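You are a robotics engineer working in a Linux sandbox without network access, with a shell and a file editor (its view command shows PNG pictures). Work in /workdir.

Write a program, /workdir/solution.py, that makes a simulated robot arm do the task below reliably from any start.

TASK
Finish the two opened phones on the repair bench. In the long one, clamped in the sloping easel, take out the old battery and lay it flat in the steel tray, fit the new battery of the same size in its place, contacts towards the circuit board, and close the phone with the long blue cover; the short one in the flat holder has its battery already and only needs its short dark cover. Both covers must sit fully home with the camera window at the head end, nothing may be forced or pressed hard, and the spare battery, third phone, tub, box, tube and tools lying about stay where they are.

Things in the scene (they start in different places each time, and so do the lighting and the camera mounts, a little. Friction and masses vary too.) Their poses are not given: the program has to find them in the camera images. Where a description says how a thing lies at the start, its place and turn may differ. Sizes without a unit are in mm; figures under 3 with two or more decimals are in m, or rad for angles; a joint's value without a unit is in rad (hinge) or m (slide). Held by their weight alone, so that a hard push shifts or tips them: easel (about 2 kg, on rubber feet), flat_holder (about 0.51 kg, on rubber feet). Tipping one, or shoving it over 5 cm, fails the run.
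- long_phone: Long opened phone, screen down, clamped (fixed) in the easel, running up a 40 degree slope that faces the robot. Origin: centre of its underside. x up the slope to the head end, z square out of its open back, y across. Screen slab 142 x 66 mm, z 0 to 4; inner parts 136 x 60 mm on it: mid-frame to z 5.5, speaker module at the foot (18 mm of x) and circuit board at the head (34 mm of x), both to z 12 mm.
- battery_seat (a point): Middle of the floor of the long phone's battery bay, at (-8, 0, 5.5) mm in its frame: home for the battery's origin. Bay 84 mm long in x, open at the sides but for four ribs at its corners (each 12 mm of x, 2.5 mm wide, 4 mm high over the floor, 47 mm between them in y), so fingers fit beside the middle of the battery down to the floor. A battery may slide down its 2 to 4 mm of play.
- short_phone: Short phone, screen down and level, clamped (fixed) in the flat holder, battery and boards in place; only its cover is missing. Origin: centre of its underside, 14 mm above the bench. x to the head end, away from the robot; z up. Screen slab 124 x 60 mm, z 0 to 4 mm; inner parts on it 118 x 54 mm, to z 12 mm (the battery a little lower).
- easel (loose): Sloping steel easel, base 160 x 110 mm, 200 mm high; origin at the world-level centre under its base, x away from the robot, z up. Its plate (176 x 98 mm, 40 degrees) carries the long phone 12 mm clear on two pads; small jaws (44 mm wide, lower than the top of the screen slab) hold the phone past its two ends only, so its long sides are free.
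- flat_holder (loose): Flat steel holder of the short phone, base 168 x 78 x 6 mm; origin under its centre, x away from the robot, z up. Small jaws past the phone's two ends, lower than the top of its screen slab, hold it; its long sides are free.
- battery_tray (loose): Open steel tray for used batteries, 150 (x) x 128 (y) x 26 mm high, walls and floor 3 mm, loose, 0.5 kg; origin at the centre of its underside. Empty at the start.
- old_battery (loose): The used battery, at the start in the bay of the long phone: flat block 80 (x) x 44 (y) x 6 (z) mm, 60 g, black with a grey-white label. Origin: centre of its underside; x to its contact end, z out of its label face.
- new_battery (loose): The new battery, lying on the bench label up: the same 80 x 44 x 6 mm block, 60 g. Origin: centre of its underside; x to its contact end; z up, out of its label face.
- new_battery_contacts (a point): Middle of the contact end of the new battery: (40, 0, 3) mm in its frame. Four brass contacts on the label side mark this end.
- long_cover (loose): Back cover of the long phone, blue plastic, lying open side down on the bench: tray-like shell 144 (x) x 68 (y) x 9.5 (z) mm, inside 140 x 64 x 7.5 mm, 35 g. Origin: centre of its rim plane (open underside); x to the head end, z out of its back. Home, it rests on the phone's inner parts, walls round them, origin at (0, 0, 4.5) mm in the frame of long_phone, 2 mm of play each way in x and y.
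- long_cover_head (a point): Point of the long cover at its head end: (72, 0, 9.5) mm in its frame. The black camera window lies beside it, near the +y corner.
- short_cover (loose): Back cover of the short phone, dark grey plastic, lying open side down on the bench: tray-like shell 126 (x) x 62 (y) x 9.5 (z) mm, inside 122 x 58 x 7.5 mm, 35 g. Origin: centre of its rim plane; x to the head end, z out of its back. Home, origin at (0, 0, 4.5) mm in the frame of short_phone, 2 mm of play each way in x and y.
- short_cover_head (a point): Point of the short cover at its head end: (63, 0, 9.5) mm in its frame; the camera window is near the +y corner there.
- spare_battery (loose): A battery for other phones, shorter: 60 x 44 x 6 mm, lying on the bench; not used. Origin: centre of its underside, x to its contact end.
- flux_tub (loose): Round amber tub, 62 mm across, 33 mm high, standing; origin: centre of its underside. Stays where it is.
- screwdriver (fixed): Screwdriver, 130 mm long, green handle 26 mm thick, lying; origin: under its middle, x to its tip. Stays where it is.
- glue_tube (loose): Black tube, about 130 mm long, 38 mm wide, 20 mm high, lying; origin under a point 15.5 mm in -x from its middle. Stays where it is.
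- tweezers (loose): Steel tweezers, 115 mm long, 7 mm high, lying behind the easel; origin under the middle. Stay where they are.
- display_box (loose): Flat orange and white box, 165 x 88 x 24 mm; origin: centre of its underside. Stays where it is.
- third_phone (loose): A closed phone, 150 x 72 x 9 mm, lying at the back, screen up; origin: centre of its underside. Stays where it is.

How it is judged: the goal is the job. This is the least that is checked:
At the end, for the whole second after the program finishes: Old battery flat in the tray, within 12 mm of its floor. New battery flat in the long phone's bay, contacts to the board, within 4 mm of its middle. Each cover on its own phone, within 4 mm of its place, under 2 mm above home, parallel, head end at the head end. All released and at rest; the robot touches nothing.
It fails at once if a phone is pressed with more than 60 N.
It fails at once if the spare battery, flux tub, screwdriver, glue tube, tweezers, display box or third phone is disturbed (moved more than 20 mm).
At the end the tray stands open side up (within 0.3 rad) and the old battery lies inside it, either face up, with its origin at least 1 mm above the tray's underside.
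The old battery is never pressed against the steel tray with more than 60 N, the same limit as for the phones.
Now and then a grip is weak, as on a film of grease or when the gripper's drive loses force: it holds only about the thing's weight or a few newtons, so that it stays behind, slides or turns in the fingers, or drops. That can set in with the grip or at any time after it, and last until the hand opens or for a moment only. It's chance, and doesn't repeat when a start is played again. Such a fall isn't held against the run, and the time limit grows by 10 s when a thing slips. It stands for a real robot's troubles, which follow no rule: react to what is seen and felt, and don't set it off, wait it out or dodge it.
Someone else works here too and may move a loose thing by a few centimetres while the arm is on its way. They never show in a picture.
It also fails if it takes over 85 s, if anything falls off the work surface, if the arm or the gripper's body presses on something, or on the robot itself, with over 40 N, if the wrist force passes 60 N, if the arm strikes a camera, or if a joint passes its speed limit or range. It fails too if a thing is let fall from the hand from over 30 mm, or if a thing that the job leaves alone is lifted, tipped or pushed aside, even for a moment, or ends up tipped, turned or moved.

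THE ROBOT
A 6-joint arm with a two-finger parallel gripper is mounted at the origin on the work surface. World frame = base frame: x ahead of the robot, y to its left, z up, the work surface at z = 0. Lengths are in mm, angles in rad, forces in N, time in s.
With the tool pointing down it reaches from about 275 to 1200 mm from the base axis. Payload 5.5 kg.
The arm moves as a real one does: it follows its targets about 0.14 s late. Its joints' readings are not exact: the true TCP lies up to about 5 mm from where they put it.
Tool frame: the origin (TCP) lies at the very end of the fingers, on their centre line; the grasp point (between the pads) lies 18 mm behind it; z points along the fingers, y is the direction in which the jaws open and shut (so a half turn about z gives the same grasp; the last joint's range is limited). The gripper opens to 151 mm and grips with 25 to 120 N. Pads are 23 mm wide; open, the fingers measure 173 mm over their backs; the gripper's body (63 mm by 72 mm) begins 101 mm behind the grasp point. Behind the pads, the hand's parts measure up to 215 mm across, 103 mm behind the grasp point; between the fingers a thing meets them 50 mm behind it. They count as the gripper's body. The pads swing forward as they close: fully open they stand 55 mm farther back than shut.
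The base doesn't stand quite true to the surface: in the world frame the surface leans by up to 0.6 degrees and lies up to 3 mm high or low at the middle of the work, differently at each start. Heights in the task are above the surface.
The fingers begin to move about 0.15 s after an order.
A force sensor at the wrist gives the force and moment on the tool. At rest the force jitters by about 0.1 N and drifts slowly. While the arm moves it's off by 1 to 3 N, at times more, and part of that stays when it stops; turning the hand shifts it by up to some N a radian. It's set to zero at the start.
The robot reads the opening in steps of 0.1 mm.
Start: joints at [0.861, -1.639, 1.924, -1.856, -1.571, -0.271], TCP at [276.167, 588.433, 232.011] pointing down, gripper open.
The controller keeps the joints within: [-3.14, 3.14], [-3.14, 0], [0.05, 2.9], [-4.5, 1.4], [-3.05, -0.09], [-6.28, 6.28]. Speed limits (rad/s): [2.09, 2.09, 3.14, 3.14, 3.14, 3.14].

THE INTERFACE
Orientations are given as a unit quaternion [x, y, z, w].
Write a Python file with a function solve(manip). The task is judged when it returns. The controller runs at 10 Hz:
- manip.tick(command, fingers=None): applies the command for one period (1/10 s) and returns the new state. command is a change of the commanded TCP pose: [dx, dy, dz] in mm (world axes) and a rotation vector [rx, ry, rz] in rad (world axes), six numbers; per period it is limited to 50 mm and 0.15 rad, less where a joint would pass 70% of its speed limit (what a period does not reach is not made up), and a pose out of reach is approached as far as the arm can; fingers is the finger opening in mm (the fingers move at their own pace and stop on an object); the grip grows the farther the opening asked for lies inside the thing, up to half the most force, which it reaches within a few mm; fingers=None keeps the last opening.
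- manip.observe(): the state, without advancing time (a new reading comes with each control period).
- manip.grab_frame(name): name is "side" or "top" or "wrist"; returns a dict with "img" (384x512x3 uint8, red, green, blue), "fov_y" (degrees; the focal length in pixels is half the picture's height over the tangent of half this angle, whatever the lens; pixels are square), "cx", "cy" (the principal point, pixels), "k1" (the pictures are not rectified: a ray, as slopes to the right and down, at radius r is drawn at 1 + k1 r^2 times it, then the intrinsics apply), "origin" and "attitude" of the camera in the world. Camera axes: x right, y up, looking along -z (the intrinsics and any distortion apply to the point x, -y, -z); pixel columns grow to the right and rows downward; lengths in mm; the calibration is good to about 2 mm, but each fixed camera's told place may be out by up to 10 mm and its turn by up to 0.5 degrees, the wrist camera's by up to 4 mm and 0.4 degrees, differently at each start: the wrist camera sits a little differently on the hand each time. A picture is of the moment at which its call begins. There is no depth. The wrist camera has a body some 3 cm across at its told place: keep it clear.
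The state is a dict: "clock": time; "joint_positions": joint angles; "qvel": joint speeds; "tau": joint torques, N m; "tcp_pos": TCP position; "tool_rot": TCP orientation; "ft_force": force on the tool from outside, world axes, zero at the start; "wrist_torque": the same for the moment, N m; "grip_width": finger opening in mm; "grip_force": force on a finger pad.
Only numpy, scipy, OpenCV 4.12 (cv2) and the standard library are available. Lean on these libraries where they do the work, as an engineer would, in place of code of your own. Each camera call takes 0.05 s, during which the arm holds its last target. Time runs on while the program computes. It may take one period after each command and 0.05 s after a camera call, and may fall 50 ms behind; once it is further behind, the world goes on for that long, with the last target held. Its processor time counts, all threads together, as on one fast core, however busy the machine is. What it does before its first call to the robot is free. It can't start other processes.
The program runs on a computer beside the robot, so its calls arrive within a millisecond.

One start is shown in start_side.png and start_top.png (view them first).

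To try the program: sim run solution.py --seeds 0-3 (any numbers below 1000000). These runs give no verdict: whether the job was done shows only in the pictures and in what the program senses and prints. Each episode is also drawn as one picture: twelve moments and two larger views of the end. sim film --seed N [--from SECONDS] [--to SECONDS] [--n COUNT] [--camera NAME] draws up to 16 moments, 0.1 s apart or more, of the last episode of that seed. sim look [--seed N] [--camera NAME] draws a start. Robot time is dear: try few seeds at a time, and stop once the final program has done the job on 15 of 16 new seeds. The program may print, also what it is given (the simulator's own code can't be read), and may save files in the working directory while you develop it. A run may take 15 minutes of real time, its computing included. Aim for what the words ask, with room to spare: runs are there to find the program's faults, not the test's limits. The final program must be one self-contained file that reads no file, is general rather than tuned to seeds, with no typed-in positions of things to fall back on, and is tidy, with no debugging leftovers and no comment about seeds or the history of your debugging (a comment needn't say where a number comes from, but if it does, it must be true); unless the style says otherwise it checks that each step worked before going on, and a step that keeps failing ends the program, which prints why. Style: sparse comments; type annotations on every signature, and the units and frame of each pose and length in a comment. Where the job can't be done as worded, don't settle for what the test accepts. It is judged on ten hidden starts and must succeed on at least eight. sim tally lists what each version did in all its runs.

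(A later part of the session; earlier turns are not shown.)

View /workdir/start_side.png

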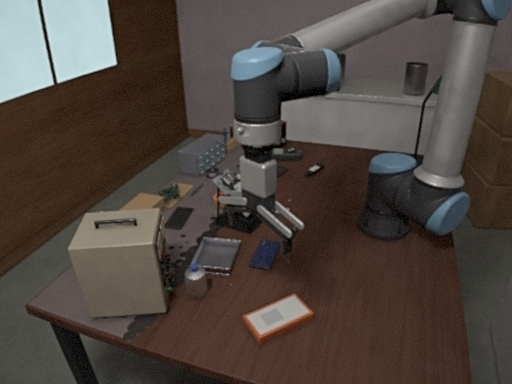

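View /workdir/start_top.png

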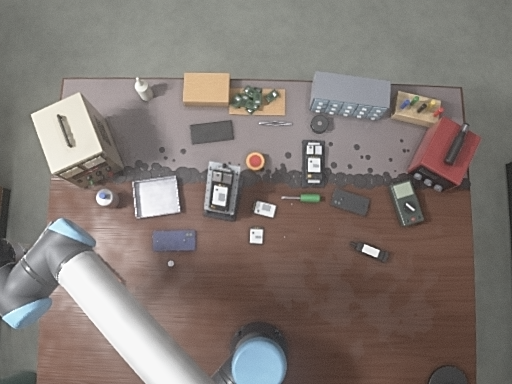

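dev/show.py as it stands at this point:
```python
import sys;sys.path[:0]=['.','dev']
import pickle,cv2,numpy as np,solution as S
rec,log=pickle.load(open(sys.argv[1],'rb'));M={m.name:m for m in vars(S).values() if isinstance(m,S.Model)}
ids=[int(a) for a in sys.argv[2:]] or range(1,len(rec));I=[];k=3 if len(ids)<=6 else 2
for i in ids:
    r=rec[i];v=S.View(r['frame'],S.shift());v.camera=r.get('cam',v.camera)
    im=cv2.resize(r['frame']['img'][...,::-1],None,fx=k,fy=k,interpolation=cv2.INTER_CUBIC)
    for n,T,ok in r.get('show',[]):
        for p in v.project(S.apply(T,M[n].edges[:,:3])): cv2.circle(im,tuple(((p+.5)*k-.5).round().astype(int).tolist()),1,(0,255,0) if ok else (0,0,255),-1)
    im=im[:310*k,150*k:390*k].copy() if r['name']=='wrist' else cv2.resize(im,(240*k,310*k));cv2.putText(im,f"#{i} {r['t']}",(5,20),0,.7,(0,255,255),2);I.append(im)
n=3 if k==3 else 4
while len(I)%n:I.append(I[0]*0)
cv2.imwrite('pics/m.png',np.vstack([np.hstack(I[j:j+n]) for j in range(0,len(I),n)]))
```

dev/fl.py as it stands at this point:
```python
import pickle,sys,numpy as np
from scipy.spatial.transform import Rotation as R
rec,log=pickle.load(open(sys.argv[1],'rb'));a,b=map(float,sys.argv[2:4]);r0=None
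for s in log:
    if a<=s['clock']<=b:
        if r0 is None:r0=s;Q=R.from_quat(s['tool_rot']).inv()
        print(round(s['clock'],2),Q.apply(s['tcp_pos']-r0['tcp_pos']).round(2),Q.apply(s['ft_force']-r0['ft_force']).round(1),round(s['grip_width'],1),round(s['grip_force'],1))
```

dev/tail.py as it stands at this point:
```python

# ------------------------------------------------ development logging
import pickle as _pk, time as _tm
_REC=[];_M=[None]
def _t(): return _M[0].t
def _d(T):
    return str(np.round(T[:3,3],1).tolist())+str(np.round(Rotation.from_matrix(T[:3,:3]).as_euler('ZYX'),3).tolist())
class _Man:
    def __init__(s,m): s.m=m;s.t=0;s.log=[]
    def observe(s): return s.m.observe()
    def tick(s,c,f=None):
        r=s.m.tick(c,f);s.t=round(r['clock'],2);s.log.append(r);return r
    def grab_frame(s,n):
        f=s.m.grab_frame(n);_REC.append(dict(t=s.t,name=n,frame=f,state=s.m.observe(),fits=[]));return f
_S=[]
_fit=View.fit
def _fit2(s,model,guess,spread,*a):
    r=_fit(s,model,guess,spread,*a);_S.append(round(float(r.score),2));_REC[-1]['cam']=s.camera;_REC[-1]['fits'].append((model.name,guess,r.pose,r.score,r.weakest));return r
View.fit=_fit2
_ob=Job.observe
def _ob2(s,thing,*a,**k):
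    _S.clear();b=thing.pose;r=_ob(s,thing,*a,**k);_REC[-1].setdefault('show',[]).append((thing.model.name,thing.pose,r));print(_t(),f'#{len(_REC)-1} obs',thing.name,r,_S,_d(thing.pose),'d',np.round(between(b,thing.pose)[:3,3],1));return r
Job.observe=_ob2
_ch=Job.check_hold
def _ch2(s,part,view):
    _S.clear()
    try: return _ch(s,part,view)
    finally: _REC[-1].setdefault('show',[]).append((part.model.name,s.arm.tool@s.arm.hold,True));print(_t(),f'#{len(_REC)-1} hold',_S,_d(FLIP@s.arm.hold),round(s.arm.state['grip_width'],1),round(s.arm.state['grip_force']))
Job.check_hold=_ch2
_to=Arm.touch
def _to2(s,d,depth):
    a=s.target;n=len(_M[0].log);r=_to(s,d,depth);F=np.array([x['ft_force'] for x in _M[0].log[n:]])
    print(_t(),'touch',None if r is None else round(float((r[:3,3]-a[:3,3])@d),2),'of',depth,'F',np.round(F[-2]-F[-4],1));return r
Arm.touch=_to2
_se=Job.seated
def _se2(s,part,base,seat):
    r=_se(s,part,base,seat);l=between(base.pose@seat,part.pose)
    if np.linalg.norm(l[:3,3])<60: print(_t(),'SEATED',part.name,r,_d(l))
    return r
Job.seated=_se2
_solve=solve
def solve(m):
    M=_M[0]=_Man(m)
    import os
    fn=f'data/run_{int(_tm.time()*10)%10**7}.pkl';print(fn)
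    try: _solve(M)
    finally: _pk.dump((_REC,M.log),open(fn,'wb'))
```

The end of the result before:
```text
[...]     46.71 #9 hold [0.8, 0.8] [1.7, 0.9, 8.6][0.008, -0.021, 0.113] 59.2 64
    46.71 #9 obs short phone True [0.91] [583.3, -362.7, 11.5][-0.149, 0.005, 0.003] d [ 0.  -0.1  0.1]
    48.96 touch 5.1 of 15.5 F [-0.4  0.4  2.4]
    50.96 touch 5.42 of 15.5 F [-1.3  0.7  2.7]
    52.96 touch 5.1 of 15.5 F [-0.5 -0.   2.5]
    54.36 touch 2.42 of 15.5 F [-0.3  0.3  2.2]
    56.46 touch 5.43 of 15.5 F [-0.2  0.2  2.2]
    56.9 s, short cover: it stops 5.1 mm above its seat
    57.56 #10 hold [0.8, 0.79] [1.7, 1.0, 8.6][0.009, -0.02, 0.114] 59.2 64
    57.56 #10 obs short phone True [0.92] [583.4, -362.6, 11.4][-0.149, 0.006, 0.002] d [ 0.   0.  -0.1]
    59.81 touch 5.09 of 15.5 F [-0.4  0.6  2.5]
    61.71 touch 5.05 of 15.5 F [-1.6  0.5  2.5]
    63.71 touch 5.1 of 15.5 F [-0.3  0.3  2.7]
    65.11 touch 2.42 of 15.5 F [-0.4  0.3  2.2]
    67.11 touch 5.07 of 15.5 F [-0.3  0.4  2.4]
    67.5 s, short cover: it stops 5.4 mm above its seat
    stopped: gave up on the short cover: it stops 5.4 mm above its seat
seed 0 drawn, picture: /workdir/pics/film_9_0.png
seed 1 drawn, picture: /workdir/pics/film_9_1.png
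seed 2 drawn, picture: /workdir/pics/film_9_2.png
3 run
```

```bash
cd /workdir; sed -i "s|fn=f'data/run_{int(_tm.time()\*10)%10\*\*7}.pkl'|fn=f'data/run_{os.urandom(3).hex()}.pkl'|" dev/tail.py; python3 -c "
import pickle
r,l=pickle.load(open('data/run_2236700.pkl','rb'));print(len(r),r[-1]['t'])"; python3 dev/show.py data/run_2236700.pkl 2 4 5 6 7 8
```

View /workdir/pics/m.png

View /workdir/pics/film_9_0.png

```text
11 57.56
```

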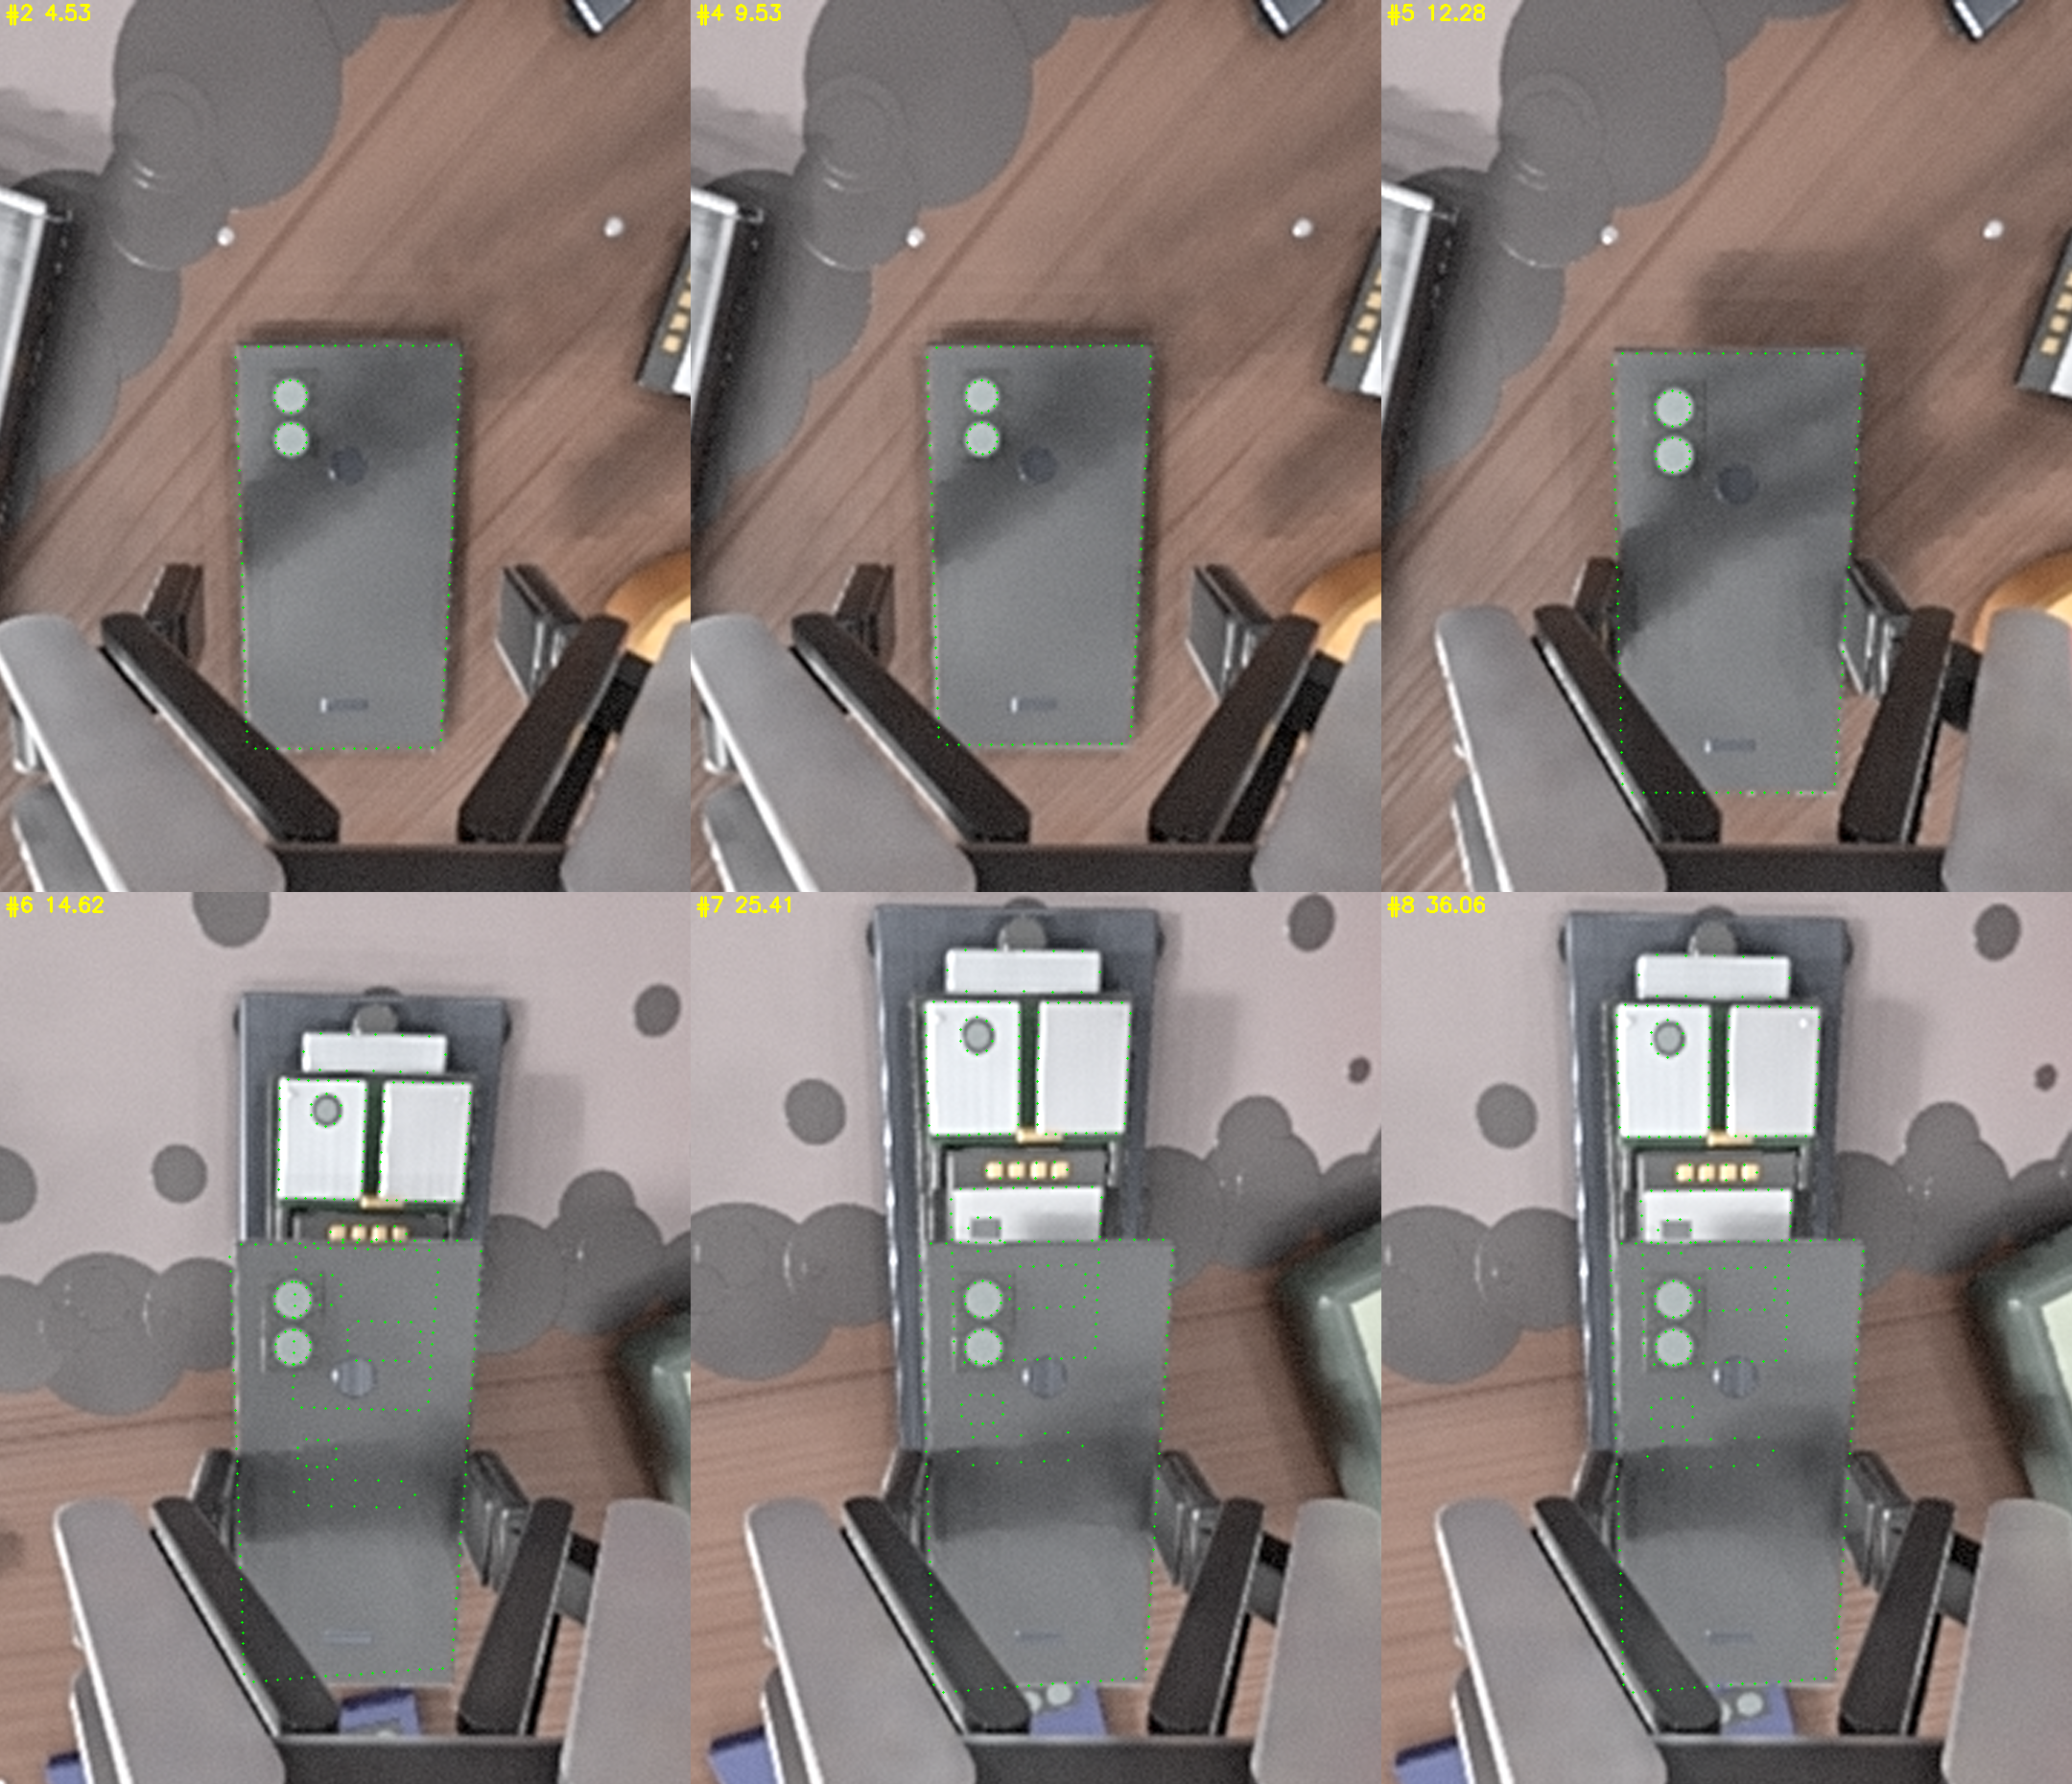

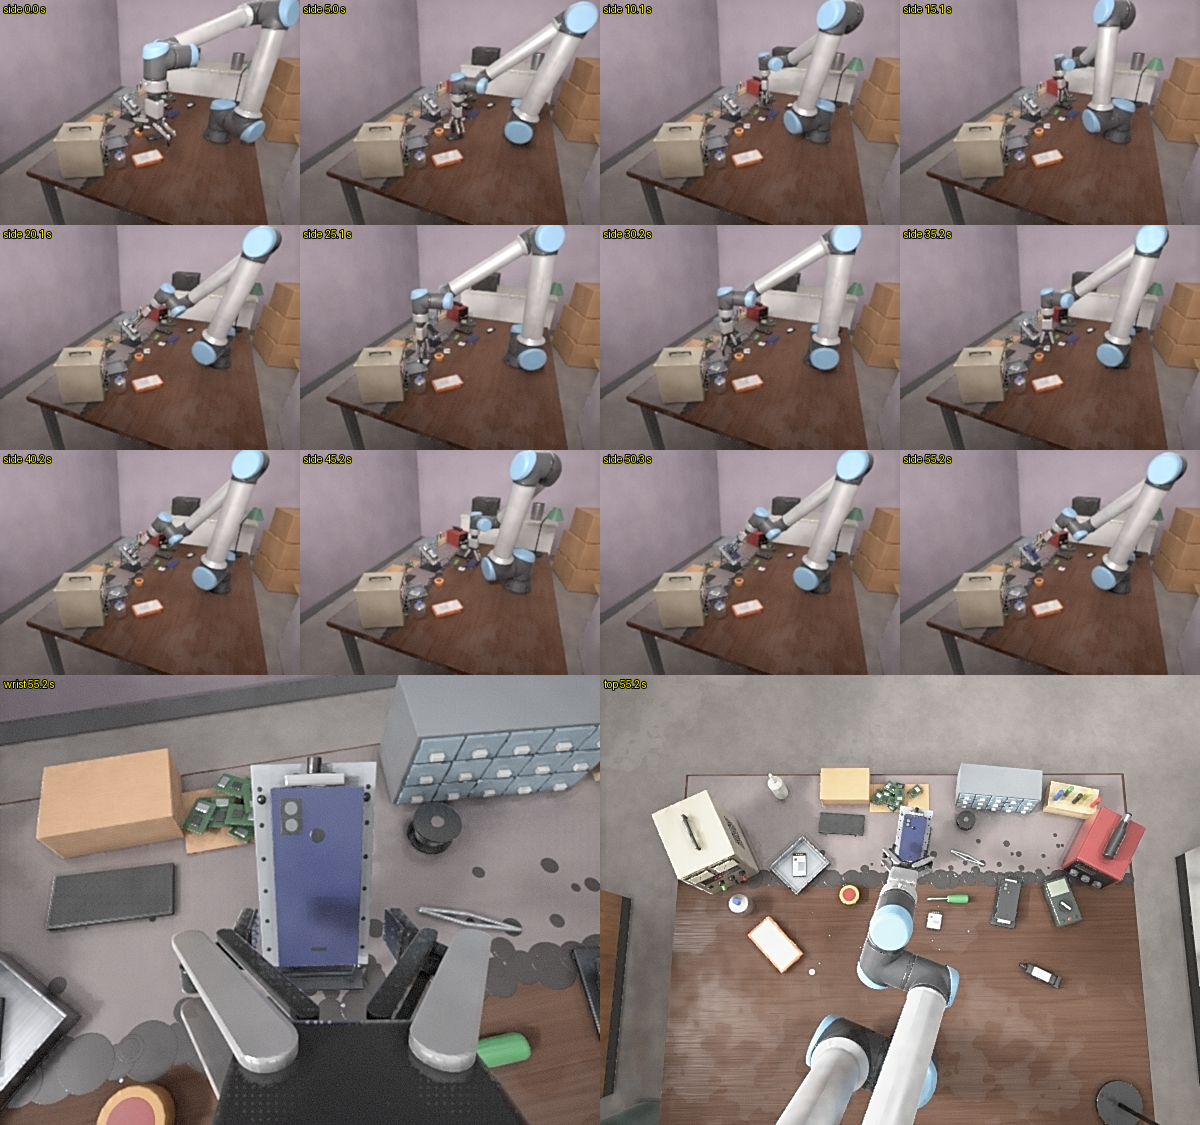

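```bash
cd /workdir; python3 dev/fl.py data/run_2236700.pkl 6.8 8.6; python3 dev/fl.py data/run_2236700.pkl 10.7 12.2
```

```text
6.88 [0. 0. 0.] [0. 0. 0.] 80.0 1.9
6.97 [ 0.02 -0.05 -0.04] [-0.2  1.   0.8] 80.0 1.7
7.08 [-0.05  0.09 -1.22] [ 0.5 -1.   4.8] 80.0 0.0
7.17 [ 0.01 -0.02 -3.68] [ 0.3 -1.2  3.8] 80.0 0.0
7.28 [ 0.04 -0.08 -4.84] [ 0.4 -0.7  4. ] 73.7 0.0
7.38 [ 0.   -0.01 -5.3 ] [ 0.  -1.   4.3] 63.1 0.0
7.47 [ 0.34 -0.57 -6.4 ] [ 1.4 -3.  -1. ] 59.4 63.5
7.58 [ 0.24 -0.39 -6.49] [ 0.7 -1.3  1.4] 59.4 63.8
7.67 [ 0.19 -0.3  -6.49] [ 0.7 -1.2  1.8] 59.4 63.7
7.78 [-0.04  0.08 -6.88] [-0.  -1.   5.4] 61.8 3.5
7.88 [ -0.09   0.18 -10.13] [ 0.6 -0.6  5.1] 61.9 1.3
7.97 [ -0.05   0.1  -16.58] [ 0.4 -0.8  4.2] 58.7 0.0
8.07 [  0.06  -0.09 -23.84] [-0.  -0.9  3.1] 50.1 0.0
8.18 [-1.690e+00 -3.000e-02 -3.049e+01] [ 1.8 -0.8  5.1] 50.0 0.0
8.28 [-1.079e+01  3.000e-02 -4.194e+01] [ 2.  -0.8  5.8] 56.3 0.0
8.38 [-26.28  -0.42 -59.68] [-0.2 -0.9  3.6] 72.4 0.0
8.47 [-38.11  -0.67 -73.2 ] [-0.  -1.2  1.9] 78.0 0.0
8.57 [-42.91  -0.43 -78.37] [ 0.2 -0.8  4.2] 78.0 0.0
10.78 [0. 0. 0.] [0. 0. 0.] 80.0 1.7
10.88 [ 0.02 -0.05 -0.03] [-0.3  1.2  0.2] 80.0 1.7
10.97 [-0.06  0.1  -1.21] [ 0.5 -1.   3.6] 80.0 0.0
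11.07 [ 0.01 -0.02 -3.68] [ 0.5 -1.1  2.9] 80.0 0.0
11.18 [ 0.04 -0.08 -4.84] [ 0.3 -1.1  3.5] 73.7 0.0
11.28 [ 0.   -0.01 -5.29] [ 0.1 -1.   3.2] 63.1 0.0
11.38 [ 0.35 -0.57 -6.4 ] [ 1.5 -2.4 -2.3] 59.4 63.4
11.47 [ 0.25 -0.39 -6.49] [ 0.7 -0.9  0.4] 59.2 63.7
11.57 [ 0.19 -0.3  -6.5 ] [ 0.7 -1.   0.9] 59.2 63.6
11.68 [-0.01  0.03 -6.92] [ 0.4 -0.2  4.6] 59.2 64.0
11.78 [ -0.1    0.2  -10.11] [ 0.6 -1.1  4.4] 59.2 64.0
11.88 [ -0.06   0.13 -16.56] [ 0.8 -0.8  3.9] 59.2 64.0
11.97 [  0.04  -0.06 -23.81] [ 0.4 -1.3  3.1] 59.2 64.0
12.07 [  0.1   -0.18 -28.75] [ 0.6 -1.   3.6] 59.2 64.0
12.18 [  0.06  -0.13 -30.59] [ 0.2 -1.1  4. ] 59.2 64.0
```

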